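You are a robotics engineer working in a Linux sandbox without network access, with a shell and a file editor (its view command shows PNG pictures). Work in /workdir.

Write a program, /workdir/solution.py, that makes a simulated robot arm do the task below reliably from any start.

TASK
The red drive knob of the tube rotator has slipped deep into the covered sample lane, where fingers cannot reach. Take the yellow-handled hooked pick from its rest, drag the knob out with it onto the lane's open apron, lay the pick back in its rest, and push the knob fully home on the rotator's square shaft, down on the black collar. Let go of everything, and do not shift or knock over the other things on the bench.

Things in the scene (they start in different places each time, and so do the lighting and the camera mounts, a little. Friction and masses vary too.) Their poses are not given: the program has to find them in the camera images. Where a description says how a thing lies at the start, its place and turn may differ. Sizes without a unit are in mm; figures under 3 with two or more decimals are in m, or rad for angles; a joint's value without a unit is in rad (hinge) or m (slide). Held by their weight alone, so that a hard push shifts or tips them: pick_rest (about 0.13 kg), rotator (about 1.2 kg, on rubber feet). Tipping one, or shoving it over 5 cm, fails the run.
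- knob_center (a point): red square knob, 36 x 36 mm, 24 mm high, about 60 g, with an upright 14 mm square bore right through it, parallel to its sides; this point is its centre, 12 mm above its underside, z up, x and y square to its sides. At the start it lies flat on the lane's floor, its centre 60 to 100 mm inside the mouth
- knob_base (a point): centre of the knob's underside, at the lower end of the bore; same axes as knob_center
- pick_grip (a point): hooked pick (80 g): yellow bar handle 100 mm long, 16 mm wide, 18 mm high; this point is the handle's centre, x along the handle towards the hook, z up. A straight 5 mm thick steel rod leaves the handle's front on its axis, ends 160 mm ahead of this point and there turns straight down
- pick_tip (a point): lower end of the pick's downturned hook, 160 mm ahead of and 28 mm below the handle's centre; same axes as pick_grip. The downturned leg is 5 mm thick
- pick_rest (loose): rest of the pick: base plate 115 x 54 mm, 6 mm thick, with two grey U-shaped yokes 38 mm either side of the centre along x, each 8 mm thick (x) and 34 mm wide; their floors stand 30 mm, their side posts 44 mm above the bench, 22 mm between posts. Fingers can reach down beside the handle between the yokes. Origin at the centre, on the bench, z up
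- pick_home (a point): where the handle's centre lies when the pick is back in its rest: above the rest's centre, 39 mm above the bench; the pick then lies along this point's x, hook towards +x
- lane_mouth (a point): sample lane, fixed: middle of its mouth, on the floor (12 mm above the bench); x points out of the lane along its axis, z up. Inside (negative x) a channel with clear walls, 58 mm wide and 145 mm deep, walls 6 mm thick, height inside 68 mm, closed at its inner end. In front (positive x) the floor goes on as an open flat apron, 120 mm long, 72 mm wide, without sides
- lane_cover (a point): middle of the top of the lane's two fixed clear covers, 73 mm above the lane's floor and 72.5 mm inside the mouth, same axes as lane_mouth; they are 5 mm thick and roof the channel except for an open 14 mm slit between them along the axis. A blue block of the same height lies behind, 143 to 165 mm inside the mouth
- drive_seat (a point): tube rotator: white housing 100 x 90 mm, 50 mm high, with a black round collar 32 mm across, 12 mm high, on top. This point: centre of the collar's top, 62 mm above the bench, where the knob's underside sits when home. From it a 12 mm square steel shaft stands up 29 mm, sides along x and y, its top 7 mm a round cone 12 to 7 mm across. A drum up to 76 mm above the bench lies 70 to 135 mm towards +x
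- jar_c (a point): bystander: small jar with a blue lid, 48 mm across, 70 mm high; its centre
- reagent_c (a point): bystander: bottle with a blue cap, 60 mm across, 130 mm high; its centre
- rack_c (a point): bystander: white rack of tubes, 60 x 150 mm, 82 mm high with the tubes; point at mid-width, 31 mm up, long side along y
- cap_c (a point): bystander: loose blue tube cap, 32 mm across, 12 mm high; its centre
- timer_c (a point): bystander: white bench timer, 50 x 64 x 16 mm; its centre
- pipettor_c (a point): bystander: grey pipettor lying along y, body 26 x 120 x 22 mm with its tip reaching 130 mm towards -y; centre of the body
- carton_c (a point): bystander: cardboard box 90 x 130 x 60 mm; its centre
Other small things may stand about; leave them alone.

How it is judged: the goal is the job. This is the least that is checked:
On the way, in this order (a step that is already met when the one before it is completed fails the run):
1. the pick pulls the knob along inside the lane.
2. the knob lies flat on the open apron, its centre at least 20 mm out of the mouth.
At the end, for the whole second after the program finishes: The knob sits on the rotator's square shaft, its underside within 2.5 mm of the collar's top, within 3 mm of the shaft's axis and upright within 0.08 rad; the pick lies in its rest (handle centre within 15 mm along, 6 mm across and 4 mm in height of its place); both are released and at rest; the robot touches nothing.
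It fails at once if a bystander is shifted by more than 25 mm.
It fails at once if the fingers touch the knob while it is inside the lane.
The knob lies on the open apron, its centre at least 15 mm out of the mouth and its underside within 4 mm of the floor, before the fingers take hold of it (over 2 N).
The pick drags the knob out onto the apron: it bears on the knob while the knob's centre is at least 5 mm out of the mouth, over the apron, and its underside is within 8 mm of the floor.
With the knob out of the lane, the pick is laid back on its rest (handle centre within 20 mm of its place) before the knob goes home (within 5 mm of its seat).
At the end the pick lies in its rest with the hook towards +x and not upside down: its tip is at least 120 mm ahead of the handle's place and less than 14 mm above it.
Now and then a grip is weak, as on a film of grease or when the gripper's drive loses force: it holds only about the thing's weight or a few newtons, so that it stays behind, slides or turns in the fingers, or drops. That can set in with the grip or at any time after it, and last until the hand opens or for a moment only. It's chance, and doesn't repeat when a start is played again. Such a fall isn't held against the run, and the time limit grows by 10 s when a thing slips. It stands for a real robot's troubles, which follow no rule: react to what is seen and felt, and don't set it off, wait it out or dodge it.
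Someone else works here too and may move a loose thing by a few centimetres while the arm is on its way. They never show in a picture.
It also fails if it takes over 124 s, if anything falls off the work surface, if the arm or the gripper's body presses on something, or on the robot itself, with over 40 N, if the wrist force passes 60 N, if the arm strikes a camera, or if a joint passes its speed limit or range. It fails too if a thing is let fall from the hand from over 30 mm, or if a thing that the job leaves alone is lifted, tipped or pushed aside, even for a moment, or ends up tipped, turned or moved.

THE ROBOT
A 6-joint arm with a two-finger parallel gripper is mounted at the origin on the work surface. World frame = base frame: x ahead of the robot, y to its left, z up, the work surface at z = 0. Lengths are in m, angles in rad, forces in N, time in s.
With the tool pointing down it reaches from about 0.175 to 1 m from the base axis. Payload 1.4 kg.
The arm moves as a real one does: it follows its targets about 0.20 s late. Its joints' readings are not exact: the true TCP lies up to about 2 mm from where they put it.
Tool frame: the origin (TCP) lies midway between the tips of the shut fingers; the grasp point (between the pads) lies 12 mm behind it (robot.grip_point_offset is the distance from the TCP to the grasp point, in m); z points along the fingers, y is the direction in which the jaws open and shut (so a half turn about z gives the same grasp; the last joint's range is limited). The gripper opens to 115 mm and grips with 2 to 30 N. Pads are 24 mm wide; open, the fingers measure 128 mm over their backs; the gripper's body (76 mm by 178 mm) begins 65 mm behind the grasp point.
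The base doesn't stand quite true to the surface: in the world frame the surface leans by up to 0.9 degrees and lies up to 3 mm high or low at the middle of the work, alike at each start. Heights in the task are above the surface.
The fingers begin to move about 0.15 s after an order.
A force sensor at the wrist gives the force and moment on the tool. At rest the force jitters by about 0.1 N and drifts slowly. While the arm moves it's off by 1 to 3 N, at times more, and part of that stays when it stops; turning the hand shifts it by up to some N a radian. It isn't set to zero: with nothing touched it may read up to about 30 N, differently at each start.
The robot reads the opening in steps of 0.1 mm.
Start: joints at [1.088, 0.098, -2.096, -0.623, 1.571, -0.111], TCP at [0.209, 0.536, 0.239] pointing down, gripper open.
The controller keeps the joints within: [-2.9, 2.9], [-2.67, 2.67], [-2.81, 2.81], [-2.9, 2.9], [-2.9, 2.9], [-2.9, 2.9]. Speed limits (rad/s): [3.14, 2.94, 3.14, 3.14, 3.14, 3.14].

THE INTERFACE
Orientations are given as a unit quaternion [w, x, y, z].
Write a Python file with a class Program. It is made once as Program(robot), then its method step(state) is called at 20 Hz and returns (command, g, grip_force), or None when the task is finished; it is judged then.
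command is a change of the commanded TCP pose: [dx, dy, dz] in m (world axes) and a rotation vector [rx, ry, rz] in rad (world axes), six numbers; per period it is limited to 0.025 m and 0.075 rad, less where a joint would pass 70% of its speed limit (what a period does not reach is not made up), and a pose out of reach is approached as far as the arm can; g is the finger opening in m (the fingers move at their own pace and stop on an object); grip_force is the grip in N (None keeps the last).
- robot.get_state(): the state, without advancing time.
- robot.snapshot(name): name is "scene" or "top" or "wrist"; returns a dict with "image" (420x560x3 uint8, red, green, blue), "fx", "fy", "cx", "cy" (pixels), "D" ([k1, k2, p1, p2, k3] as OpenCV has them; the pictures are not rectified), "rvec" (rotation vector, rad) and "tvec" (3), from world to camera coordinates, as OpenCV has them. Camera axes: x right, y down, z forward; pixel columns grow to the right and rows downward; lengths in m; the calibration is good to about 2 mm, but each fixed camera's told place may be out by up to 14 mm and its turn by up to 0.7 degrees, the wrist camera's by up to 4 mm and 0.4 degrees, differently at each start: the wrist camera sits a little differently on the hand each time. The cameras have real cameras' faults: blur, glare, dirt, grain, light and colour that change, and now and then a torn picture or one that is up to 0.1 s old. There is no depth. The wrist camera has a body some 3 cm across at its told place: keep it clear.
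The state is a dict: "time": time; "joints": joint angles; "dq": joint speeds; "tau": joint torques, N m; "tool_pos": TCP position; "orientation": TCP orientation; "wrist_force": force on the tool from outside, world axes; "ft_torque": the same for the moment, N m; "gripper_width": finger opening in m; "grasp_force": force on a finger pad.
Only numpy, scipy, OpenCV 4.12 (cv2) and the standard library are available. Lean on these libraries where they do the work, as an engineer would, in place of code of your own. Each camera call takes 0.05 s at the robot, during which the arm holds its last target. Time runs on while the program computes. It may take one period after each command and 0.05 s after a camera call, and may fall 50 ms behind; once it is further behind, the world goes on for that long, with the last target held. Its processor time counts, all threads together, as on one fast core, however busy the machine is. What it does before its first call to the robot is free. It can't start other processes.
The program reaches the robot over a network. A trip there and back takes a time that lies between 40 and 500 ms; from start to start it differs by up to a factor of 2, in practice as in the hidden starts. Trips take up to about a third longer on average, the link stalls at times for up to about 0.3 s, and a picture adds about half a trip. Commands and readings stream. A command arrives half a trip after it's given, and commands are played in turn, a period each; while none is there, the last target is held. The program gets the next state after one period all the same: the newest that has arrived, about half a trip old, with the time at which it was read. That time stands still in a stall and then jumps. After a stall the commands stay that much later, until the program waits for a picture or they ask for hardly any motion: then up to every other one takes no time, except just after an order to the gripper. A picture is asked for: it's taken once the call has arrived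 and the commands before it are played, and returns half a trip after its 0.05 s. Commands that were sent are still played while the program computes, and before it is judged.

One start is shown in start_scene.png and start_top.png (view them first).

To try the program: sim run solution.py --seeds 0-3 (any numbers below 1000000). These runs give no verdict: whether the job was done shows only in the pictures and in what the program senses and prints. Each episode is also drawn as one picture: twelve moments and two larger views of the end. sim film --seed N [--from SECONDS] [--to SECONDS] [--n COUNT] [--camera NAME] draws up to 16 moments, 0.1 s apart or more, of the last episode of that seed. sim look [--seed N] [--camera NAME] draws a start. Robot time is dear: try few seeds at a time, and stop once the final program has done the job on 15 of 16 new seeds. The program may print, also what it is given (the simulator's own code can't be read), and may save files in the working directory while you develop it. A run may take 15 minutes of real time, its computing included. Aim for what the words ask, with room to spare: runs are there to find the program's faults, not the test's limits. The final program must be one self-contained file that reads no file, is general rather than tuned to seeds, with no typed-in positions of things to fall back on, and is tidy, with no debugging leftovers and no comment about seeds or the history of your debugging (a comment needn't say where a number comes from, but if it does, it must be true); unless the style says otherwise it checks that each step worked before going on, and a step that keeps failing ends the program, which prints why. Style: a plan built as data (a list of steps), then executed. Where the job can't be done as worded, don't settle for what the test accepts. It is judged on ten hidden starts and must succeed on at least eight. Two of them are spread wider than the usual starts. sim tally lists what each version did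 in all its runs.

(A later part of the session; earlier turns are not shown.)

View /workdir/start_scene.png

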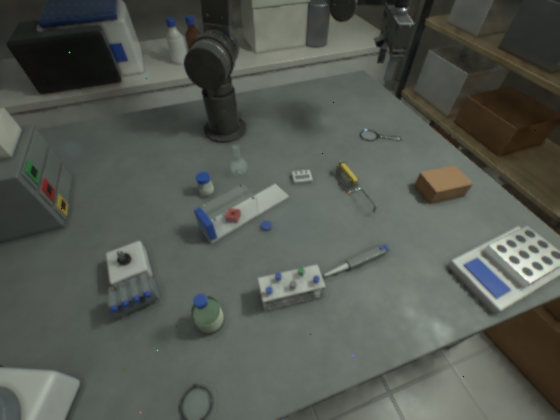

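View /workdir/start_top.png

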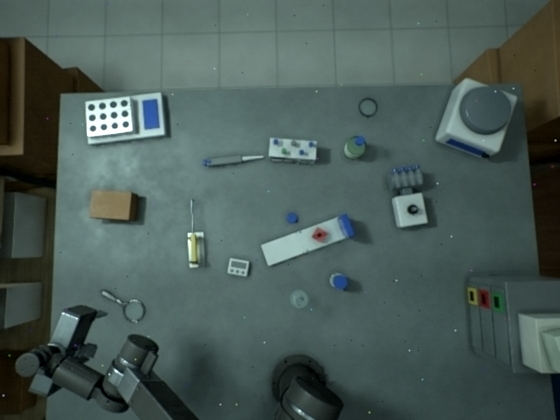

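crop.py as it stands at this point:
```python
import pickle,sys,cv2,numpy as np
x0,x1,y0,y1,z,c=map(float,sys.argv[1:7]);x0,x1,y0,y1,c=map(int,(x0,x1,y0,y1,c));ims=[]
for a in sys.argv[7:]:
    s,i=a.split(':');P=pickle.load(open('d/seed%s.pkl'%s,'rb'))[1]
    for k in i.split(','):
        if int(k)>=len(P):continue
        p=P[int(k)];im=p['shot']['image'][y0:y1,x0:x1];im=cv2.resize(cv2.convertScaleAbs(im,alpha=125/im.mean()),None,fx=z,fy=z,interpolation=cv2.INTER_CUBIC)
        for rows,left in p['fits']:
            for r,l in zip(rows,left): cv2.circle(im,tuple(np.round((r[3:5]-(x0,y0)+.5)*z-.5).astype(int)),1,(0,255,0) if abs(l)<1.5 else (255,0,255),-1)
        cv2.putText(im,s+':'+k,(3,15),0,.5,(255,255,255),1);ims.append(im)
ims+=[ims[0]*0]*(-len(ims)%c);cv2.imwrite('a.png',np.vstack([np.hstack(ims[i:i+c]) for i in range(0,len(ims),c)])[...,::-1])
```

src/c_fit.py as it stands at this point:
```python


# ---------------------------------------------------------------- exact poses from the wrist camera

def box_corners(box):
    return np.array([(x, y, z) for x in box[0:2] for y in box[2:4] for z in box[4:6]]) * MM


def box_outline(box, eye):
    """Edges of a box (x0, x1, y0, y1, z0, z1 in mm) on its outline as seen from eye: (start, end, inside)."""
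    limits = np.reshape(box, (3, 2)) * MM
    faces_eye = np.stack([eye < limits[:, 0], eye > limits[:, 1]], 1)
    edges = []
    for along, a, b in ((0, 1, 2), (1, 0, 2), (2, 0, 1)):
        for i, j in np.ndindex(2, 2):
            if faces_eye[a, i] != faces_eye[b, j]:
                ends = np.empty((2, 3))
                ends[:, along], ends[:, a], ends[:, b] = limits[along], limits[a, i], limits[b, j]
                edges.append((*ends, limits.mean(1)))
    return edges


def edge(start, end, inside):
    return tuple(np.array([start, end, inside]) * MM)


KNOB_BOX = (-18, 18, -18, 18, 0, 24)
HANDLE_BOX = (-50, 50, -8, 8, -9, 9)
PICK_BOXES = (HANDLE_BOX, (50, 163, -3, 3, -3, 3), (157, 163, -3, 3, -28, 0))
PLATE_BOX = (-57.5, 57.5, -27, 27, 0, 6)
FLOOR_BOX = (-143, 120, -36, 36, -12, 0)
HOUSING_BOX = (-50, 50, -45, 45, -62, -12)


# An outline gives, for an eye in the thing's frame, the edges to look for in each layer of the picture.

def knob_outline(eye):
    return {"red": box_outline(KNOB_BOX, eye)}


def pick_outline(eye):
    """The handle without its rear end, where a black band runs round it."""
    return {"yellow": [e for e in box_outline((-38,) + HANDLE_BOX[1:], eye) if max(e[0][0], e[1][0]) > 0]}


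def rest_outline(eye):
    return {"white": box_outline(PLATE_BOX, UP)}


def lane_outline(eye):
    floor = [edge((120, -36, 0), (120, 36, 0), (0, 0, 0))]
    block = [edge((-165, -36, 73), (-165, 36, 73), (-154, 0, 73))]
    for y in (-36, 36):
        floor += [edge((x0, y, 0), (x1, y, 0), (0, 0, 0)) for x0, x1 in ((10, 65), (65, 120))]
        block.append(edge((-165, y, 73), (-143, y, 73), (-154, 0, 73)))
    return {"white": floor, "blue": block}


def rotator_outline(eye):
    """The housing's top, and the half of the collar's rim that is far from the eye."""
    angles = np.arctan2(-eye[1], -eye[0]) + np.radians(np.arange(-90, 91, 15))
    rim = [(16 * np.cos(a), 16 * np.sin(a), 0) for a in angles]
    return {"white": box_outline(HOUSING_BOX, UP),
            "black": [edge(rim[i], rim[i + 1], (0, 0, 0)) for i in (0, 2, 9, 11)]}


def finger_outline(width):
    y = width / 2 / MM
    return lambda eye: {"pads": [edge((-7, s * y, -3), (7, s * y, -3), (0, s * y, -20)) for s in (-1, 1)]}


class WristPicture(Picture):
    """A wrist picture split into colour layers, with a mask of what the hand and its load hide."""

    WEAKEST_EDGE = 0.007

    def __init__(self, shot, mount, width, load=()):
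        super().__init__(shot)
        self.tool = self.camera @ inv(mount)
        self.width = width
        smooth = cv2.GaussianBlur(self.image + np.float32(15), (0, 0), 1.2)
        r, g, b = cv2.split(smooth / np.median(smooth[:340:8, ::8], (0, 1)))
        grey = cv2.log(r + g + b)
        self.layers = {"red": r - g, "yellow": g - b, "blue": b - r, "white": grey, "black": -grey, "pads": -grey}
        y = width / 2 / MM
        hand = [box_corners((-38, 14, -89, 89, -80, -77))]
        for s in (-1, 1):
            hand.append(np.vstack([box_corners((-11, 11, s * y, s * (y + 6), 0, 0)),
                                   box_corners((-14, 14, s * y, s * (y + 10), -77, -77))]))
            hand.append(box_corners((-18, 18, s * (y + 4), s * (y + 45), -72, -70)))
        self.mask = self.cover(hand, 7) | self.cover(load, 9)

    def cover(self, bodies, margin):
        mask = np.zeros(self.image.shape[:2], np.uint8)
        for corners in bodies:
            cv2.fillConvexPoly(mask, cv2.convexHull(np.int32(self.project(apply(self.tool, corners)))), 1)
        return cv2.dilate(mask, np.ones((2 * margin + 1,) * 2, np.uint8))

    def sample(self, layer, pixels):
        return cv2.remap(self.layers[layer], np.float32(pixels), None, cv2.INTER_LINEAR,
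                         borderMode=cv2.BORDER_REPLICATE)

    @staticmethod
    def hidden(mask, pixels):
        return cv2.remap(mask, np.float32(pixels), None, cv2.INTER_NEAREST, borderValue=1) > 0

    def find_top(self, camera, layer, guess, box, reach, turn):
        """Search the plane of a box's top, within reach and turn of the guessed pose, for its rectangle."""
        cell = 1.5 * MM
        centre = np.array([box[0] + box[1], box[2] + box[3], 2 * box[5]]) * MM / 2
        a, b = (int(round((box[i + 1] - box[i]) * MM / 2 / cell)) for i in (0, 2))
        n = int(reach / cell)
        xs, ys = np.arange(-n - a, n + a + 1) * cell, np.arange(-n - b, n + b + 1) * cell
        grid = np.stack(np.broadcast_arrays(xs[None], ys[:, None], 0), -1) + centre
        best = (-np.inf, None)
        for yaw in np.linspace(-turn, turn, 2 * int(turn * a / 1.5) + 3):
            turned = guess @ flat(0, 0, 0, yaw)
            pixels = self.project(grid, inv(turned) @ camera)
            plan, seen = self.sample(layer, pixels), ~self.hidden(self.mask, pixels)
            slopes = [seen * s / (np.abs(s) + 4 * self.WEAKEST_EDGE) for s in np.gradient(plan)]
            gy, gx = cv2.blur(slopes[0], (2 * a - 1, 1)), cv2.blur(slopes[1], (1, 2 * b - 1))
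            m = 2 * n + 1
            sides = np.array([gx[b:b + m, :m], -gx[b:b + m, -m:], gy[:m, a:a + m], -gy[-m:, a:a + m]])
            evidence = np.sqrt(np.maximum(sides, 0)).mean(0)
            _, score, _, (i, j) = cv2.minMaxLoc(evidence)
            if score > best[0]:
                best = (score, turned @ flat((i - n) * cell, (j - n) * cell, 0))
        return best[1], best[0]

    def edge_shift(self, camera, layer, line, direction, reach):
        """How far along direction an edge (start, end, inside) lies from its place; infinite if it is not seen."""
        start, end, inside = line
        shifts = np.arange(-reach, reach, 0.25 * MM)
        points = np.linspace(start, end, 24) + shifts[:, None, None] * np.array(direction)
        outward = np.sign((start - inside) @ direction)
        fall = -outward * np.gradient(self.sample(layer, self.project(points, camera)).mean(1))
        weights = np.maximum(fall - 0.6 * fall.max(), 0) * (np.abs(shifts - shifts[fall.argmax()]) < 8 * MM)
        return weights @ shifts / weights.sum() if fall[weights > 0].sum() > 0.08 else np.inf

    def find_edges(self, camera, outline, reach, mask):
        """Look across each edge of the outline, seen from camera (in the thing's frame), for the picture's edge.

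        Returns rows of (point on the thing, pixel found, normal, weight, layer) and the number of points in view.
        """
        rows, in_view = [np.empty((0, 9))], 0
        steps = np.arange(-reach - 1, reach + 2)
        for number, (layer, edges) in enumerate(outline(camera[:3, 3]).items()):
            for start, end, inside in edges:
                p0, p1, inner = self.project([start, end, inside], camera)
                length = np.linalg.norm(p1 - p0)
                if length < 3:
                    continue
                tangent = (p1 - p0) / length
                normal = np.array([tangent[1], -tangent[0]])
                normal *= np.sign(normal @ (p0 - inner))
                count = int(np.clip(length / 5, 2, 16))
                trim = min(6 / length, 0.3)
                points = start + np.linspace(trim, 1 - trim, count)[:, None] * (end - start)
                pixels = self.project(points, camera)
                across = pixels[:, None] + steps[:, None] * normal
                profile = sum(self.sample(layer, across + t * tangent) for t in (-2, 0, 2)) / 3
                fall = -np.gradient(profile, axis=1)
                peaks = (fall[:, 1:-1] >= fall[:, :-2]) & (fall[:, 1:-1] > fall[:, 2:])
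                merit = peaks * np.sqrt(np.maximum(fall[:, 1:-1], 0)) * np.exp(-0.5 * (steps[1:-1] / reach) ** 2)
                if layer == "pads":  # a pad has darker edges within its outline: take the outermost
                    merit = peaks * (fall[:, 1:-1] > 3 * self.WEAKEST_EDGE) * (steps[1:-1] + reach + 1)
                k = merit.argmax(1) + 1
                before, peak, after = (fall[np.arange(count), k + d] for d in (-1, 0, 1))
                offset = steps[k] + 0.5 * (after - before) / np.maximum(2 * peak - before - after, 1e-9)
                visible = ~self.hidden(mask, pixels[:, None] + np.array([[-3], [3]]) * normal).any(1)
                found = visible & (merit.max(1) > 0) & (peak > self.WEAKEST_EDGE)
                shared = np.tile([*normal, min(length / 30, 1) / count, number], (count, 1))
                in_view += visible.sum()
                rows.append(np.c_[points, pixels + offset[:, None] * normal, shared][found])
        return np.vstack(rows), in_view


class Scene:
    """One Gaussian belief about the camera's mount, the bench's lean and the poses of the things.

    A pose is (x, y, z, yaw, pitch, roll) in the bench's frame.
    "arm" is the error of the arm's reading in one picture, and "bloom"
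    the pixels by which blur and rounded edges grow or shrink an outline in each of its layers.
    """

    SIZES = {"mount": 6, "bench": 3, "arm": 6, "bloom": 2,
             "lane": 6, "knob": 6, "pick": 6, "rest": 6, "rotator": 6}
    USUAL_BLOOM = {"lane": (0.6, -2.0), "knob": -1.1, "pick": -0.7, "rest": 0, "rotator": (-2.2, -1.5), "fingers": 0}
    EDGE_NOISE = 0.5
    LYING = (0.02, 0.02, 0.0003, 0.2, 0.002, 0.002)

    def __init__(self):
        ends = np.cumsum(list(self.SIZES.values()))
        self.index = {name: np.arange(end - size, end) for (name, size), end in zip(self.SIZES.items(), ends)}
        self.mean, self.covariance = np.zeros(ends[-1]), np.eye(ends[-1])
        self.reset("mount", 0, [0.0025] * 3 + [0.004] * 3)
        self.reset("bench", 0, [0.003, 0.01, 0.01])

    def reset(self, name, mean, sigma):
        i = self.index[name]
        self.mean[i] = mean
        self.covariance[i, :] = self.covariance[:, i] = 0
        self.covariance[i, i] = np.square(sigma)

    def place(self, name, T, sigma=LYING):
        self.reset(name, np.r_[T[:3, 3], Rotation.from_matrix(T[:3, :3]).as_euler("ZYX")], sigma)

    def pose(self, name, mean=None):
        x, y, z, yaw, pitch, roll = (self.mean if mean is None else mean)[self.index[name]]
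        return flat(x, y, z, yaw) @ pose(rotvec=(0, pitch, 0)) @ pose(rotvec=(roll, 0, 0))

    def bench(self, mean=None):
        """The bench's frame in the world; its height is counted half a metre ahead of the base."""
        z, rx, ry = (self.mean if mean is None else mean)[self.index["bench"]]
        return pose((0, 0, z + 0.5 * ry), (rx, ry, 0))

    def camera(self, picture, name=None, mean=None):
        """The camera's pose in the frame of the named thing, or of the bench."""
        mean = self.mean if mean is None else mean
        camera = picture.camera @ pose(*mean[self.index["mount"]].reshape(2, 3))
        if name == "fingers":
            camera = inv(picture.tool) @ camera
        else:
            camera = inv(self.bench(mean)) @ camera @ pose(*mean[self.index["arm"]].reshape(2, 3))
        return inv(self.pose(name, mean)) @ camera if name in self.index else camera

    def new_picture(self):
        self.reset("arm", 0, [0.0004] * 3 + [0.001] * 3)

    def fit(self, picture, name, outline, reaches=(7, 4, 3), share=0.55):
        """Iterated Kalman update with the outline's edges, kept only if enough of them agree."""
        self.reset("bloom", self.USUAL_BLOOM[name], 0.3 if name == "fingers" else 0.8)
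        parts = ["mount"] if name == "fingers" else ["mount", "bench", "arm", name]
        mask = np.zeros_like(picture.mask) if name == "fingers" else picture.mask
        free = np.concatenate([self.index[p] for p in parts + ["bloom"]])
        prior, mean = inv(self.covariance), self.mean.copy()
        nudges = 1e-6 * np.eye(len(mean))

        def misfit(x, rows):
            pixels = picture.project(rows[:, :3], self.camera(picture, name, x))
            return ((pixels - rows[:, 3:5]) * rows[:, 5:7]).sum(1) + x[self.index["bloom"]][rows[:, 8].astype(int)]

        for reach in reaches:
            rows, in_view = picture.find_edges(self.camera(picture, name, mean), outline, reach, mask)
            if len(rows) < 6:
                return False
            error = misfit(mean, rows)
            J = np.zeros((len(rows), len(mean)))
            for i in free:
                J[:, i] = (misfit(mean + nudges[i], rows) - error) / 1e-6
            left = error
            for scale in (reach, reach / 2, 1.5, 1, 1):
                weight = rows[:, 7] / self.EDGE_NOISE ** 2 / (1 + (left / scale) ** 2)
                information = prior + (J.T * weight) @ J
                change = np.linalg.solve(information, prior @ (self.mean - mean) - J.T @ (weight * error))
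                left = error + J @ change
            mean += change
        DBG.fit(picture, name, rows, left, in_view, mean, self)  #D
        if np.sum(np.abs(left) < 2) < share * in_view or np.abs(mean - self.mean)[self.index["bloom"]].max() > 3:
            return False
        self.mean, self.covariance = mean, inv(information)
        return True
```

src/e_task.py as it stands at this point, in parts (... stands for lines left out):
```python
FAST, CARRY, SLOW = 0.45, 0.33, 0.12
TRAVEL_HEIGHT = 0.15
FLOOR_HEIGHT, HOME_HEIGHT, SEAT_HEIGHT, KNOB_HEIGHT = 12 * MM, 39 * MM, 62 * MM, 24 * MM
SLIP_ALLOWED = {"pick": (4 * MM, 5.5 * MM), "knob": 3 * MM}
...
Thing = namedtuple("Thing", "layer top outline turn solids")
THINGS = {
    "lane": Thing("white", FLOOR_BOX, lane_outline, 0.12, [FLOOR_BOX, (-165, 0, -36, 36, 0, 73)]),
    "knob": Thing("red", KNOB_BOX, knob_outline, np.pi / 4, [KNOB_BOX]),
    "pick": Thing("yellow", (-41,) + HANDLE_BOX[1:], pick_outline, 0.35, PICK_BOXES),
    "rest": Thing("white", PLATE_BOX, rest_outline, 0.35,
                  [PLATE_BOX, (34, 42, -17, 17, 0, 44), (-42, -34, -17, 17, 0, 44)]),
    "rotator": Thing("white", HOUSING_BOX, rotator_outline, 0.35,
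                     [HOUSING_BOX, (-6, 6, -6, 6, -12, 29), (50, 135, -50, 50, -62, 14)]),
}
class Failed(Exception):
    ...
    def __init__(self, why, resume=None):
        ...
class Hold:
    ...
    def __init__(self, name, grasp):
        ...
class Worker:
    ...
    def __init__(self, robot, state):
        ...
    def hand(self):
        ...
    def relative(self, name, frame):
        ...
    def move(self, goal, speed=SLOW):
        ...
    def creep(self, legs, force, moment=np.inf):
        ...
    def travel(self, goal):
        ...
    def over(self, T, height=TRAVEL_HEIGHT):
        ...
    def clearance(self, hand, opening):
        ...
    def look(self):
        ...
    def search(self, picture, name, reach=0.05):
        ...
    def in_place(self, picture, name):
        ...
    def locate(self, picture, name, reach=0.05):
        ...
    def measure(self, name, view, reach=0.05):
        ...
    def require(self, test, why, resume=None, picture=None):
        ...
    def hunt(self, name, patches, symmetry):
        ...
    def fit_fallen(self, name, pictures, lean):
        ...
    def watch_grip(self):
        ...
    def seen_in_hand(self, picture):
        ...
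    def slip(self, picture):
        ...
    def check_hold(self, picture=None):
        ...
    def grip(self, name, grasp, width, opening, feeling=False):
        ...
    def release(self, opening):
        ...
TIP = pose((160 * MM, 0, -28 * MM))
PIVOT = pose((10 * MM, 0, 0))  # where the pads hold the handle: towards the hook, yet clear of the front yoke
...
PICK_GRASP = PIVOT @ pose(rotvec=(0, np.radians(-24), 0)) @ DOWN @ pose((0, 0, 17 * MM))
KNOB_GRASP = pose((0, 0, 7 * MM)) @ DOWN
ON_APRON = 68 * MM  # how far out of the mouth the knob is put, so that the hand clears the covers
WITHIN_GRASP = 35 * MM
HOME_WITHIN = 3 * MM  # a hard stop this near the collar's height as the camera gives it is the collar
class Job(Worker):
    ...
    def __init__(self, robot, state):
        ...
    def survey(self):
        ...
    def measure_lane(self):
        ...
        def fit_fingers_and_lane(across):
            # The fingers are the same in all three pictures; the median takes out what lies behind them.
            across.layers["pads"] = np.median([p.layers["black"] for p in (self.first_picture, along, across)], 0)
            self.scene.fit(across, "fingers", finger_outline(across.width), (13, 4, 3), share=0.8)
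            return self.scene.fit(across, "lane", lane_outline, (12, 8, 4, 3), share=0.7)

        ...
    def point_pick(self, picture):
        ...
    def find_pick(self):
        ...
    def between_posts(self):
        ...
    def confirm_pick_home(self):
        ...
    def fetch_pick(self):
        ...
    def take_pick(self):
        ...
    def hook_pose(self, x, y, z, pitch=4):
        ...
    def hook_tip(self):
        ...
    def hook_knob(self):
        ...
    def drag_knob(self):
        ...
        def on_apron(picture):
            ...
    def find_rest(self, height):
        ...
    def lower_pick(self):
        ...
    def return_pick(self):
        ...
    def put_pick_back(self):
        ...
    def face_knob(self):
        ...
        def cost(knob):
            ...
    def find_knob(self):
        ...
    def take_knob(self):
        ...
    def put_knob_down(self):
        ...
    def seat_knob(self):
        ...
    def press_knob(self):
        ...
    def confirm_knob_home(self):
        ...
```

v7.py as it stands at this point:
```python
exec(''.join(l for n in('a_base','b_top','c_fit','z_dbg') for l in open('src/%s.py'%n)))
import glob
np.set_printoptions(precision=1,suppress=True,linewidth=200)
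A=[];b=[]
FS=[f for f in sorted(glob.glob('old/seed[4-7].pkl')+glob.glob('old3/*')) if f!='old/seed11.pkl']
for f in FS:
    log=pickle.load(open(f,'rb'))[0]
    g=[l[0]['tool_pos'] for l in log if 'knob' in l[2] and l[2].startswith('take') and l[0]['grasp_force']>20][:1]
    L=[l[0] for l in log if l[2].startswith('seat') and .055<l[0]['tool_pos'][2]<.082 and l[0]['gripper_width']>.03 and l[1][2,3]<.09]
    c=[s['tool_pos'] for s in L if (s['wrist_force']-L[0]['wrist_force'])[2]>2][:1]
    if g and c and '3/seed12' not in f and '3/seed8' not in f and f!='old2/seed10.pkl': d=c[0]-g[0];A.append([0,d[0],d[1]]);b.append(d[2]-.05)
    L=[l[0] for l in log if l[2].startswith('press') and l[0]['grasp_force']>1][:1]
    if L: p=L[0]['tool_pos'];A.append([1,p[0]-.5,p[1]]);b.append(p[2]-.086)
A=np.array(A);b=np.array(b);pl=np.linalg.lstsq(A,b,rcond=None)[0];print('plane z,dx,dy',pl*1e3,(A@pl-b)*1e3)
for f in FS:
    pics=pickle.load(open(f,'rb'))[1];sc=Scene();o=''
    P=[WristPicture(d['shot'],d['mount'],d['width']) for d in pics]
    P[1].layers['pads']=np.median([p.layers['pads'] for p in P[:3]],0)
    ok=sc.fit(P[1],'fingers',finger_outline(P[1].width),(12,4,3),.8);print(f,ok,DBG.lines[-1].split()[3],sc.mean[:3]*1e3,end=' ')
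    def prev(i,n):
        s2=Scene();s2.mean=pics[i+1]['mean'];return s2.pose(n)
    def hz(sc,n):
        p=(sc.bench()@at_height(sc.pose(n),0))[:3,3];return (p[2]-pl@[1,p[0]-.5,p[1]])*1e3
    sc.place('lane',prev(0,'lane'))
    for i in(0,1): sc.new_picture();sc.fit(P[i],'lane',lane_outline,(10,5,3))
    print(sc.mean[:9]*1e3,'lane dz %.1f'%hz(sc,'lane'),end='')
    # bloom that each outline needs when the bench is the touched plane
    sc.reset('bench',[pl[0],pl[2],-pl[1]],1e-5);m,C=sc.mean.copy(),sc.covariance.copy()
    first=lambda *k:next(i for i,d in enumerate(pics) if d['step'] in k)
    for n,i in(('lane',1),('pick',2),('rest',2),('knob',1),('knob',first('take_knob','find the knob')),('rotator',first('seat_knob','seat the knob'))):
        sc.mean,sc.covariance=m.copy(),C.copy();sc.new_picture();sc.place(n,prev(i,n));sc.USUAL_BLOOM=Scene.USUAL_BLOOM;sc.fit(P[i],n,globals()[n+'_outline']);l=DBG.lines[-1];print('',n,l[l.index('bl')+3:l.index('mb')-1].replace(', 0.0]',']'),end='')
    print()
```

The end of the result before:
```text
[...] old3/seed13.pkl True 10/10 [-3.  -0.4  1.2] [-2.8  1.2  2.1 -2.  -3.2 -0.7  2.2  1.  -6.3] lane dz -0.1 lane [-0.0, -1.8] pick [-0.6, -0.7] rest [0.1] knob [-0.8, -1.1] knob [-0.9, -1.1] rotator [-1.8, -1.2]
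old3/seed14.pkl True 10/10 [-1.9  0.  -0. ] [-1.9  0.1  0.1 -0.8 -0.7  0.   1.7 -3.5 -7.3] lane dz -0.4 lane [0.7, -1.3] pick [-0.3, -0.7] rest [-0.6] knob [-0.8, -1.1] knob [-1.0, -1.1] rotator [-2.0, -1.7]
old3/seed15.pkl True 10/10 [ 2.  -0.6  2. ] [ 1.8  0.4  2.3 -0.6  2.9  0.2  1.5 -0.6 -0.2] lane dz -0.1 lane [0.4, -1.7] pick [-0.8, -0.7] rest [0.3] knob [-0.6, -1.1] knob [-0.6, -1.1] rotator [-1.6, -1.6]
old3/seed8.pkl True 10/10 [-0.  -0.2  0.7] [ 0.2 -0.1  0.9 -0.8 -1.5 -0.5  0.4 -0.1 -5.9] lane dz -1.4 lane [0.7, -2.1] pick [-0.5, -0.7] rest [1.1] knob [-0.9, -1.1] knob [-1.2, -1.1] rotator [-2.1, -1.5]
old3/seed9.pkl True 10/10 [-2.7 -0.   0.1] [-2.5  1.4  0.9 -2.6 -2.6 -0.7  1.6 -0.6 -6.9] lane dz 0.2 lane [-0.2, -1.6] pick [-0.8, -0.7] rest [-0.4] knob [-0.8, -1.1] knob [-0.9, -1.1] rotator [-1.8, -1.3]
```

```bash
cd /workdir; python3 crop.py 190 370 45 225 2.6 4 $(python3 - <<'E'
import pickle
for s in (8,9,10,11,12,13,14,15):
    P=pickle.load(open('d/seed%d.pkl'%s,'rb'))[1];i=[k for k,p in enumerate(P) if p['step']=='seat the knob'][-2]
    print('%d:%d'%(s,i)+(',%d'%(len(P)-1) if s in(9,12,13,15) else ''))
E
)
```

View /workdir/a.png

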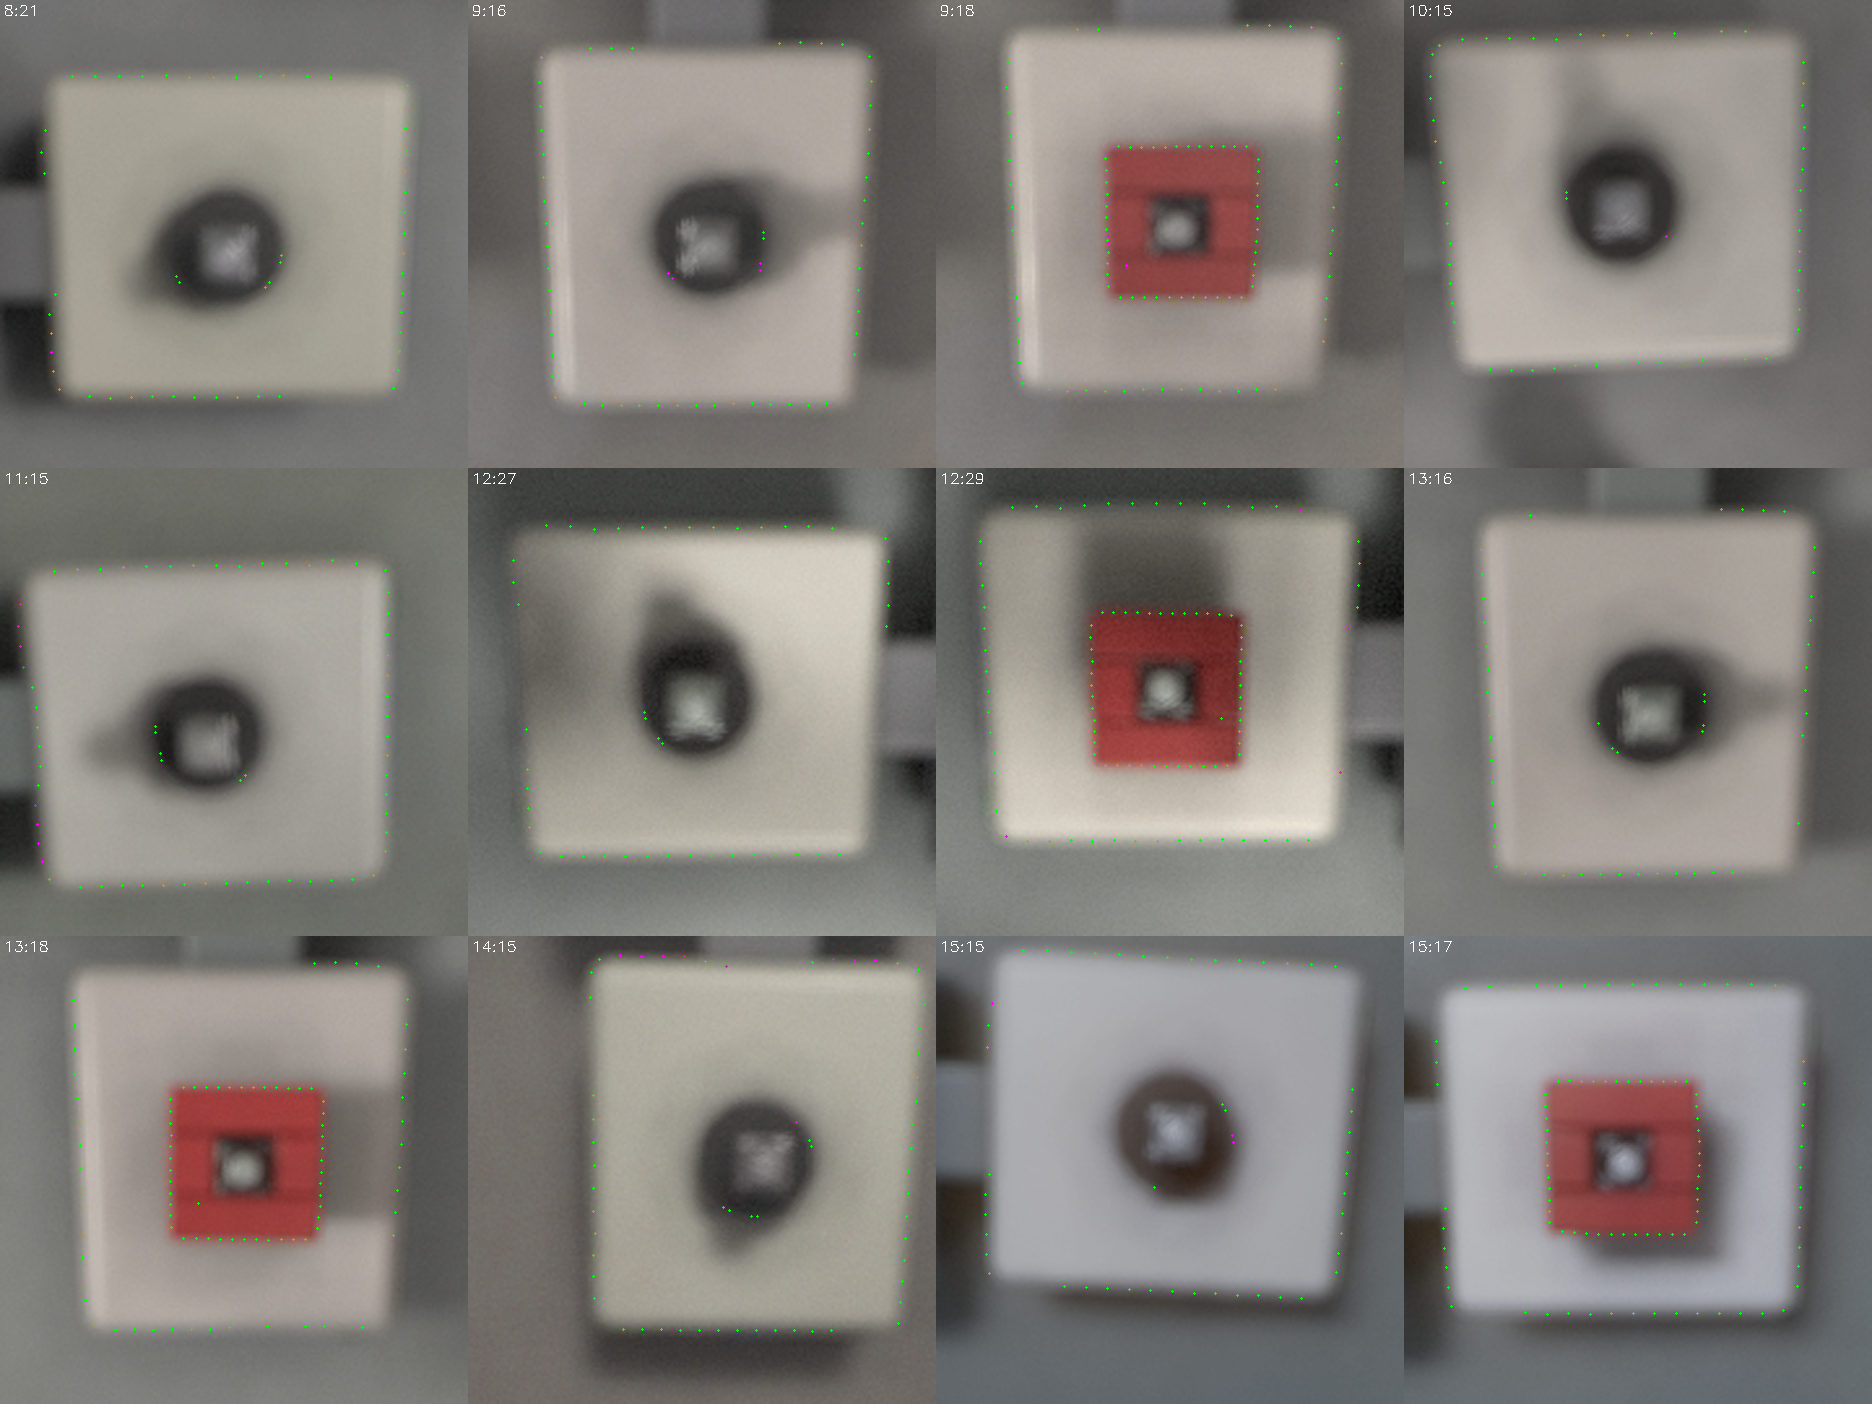

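```bash
cd /workdir; python3 - <<'E'
s=open('src/c_fit.py').read()
a=s.index("def rotator_outline");b=s.index("def finger_outline")
s=s[:a]+'''def rotator_outline(eye):
    """The housing's top, and the bright shaft against the black collar; only for a view from above."""
    return {"white": box_outline(HOUSING_BOX, UP), "steel": box_outline(SHAFT_BOX, UP)}


'''+s[b:]
s=s.replace("HOUSING_BOX = (-50, 50, -45, 45, -62, -12)","HOUSING_BOX = (-48, 48, -43, 43, -62, -12)  # less its rounded edges\nSHAFT_BOX = (-6, 6, -6, 6, 0, 22)")
s=s.replace('''        grey = cv2.log(r + g + b)
''','''        grey = (r + g + b) / 3
''').replace('"black": -grey, "pads": -grey}','"steel": grey, "pads": -cv2.log(grey)}')
s=s.replace("def find_edges(self, camera, outline, reach, mask):","def find_edges(self, camera, outline, bloom, reach, mask):").replace("                pixels = self.project(points, camera)\n                across","                pixels = self.project(points, camera) + bloom[number] * normal\n                across")
s=s.replace("            rows, in_view = picture.find_edges(self.camera(picture, name, mean), outline, reach, mask)","            camera = self.camera(picture, name, mean)\n            rows, in_view = picture.find_edges(camera, outline, mean[self.index[\"bloom\"]], reach, mask)")
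s=s.replace('(-2.2, -1.5)','(0, 0)').replace("trim = min(6 / length, 0.3)","trim = min(8 / length, 0.3)")
open('src/c_fit.py','w').write(s)
s=open('src/e_task.py').read().replace('p.layers["black"]','p.layers["pads"]');open('src/e_task.py','w').write(s)
s=open('v7.py').read()
s=s.replace("    print()\n","""    r=[]
    for k in('white','steel'):
        sc.mean,sc.covariance=m.copy(),C.copy();sc.new_picture();sc.place(n,prev(i,n),(.01,.01,1e-4,.02,1e-3,1e-3));sc.fit(P[i],n,lambda e:{k:rotator_outline(e)[k]},(4,3));r.append(sc.pose(n)[:2,3]*1e3);print('',DBG.lines[-1].split()[3],end='')
    print(' h-s',r[0]-r[1],'h-old',r[0]-prev(i,n)[:2,3]*1e3)
""").replace("print('',n,l[","print('',n[:2],l.split()[3],l[").replace("print(f,ok,DBG.lines[-1].split()[3],sc.mean[:3]*1e3,end=' ')","print(f[-6:-4],end='')").replace("sc.mean[:9]*1e3,'lane","sc.mean[6:9]*1e3,'lane")
open('v7.py','w').write(s)
E
python3 v7.py
```

```text
plane z,dx,dy [2.  9.4 4.3] [-0.3 -0.1  0.2  0.4 -0.1  0.1  0.   0.1  0.  -0.1 -0.1]
d4[ 1.9 -0.6 -1.7] lane dz -0.6 la 95/95 [0.2, -1.7] pi 35/36 [-0.7, -0.7] re 49/58 [0.0] kn 33/40 [-1.7, -1.1] kn 48/48 [-0.9, -1.1] ro 73/78 [0.1, 0.6] 60/64 14/14 h-s [0.  0.3] h-old [ 0.5 -0.5]
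d5[ 1.2  0.4 -4.4] lane dz -1.2 la 98/98 [-0.2, -2.1] pi 29/36 [-1.2, -0.7] re 46/57 [-0.3] kn 39/39 [-0.8, -1.1] kn 47/48 [-1.2, -1.1] ro 75/79 [0.1, -0.3] 63/64 15/15 h-s [-0.2  1.1] h-old [0.8 1.3]
d6[ 1.7  1.8 -4.1] lane dz -0.1 la 99/99 [0.3, -1.9] pi 35/36 [-0.8, -0.7] re 49/58 [-0.4] kn 39/39 [-0.6, -1.1] kn 48/48 [-1.3, -1.1] ro 80/80 [0.1, 0.2] 64/64 16/16 h-s [-0.1  0.2] h-old [ 0.1 -0. ]
d7[ 1.5 -1.9 -2.4] lane dz -0.7 la 95/95 [0.5, -1.5] pi 37/37 [-0.5, -0.7] re 52/58 [-0.8] kn 37/37 [-0.6, -1.1] kn 48/48 [-0.8, -1.1] ro 78/80 [0.1, 0.1] 63/64 14/16 h-s [0.7 0.4] h-old [0.6 0.1]
10[ 0.6 -0.7 -6.9] lane dz -1.5 la 95/95 [0.2, -1.9] pi 32/36 [-0.4, -0.7] re 45/58 [-0.4] kn 37/37 [-1.2, -1.1] kn 41/41 [-1.3, -1.1] ro 78/78 [0.1, 0.1] 64/64 14/14 h-s [-0.   0.4] h-old [0.4 0.3]
11[-0.2 -0.6 -3. ] lane dz -0.8 la 95/95 [-0.1, -1.8] pi 34/36 [-0.7, -0.7] re 36/58 [-0.7] kn 36/36 [-0.8, -1.1] kn 39/40 [-1.0, -1.1] ro 75/76 [-0.0, 0.5] 64/64 11/12 h-s [-0.5 -0.1] h-old [0.4 0.5]
12[ 1.9  1.5 -3.6] lane dz -1.0 la 99/99 [-0.0, -1.7] pi 34/36 [-0.6, -0.7] re 45/58 [0.4] kn 40/40 [-0.5, -1.1] kn 43/43 [-1.2, -1.1] ro 71/76 [-0.1, 0.2] 62/64 8/12 h-s [ 0.7 -0.7] h-old [-0.5 -0.2]
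13[ 2.   0.9 -6.7] lane dz -0.4 la 98/98 [-0.7, -1.7] pi 32/36 [-0.6, -0.7] re 46/58 [0.0] kn 37/39 [-0.8, -1.1] kn 41/42 [-0.9, -1.1] ro 70/76 [0.1, -0.0] 57/64 12/12 h-s [0.6 0.1] h-old [-0.8  0.1]
14[ 1.4 -4.2 -7.3] lane dz -0.7 la 96/97 [0.0, -1.2] pi 37/39 [-0.3, -0.7] re 31/58 [-0.9] kn 38/38 [-0.7, -1.1] kn 42/42 [-0.9, -1.1] ro 77/78 [0.2, -0.2] 58/64 13/14 h-s [-0.5 -0. ] h-old [0.2 0. ]
15[ 1.1 -1.  -1.2] lane dz -0.5 la 99/99 [-0.3, -1.6] pi 32/37 [-0.8, -0.7] re 42/58 [0.0] kn 39/39 [-0.6, -1.1] kn 42/43 [-0.6, -1.1] ro 73/78 [0.3, -0.3] 63/64 10/14 h-s [ 0.2 -0.2] h-old [0.3 0.1]
d8[ 0.1  0.1 -6.9] lane dz -1.7 la 95/95 [-0.0, -2.0] pi 35/36 [-0.5, -0.7] re 45/58 [1.0] kn 38/38 [-0.9, -1.1] kn 42/42 [-1.2, -1.1] ro 74/76 [-0.2, 0.3] 64/64 10/12 h-s [ 0.1 -0.6] h-old [-0.2  0.4]
d9[ 1.2 -0.8 -7.1] lane dz -0.1 la 95/95 [-0.6, -1.6] pi 37/37 [-0.8, -0.7] re 49/58 [-0.6] kn 37/37 [-0.8, -1.1] kn 42/42 [-0.9, -1.1] ro 70/76 [0.2, 0.1] 59/64 11/12 h-s [ 0.3 -0.3] h-old [-0.8  0.2]
```

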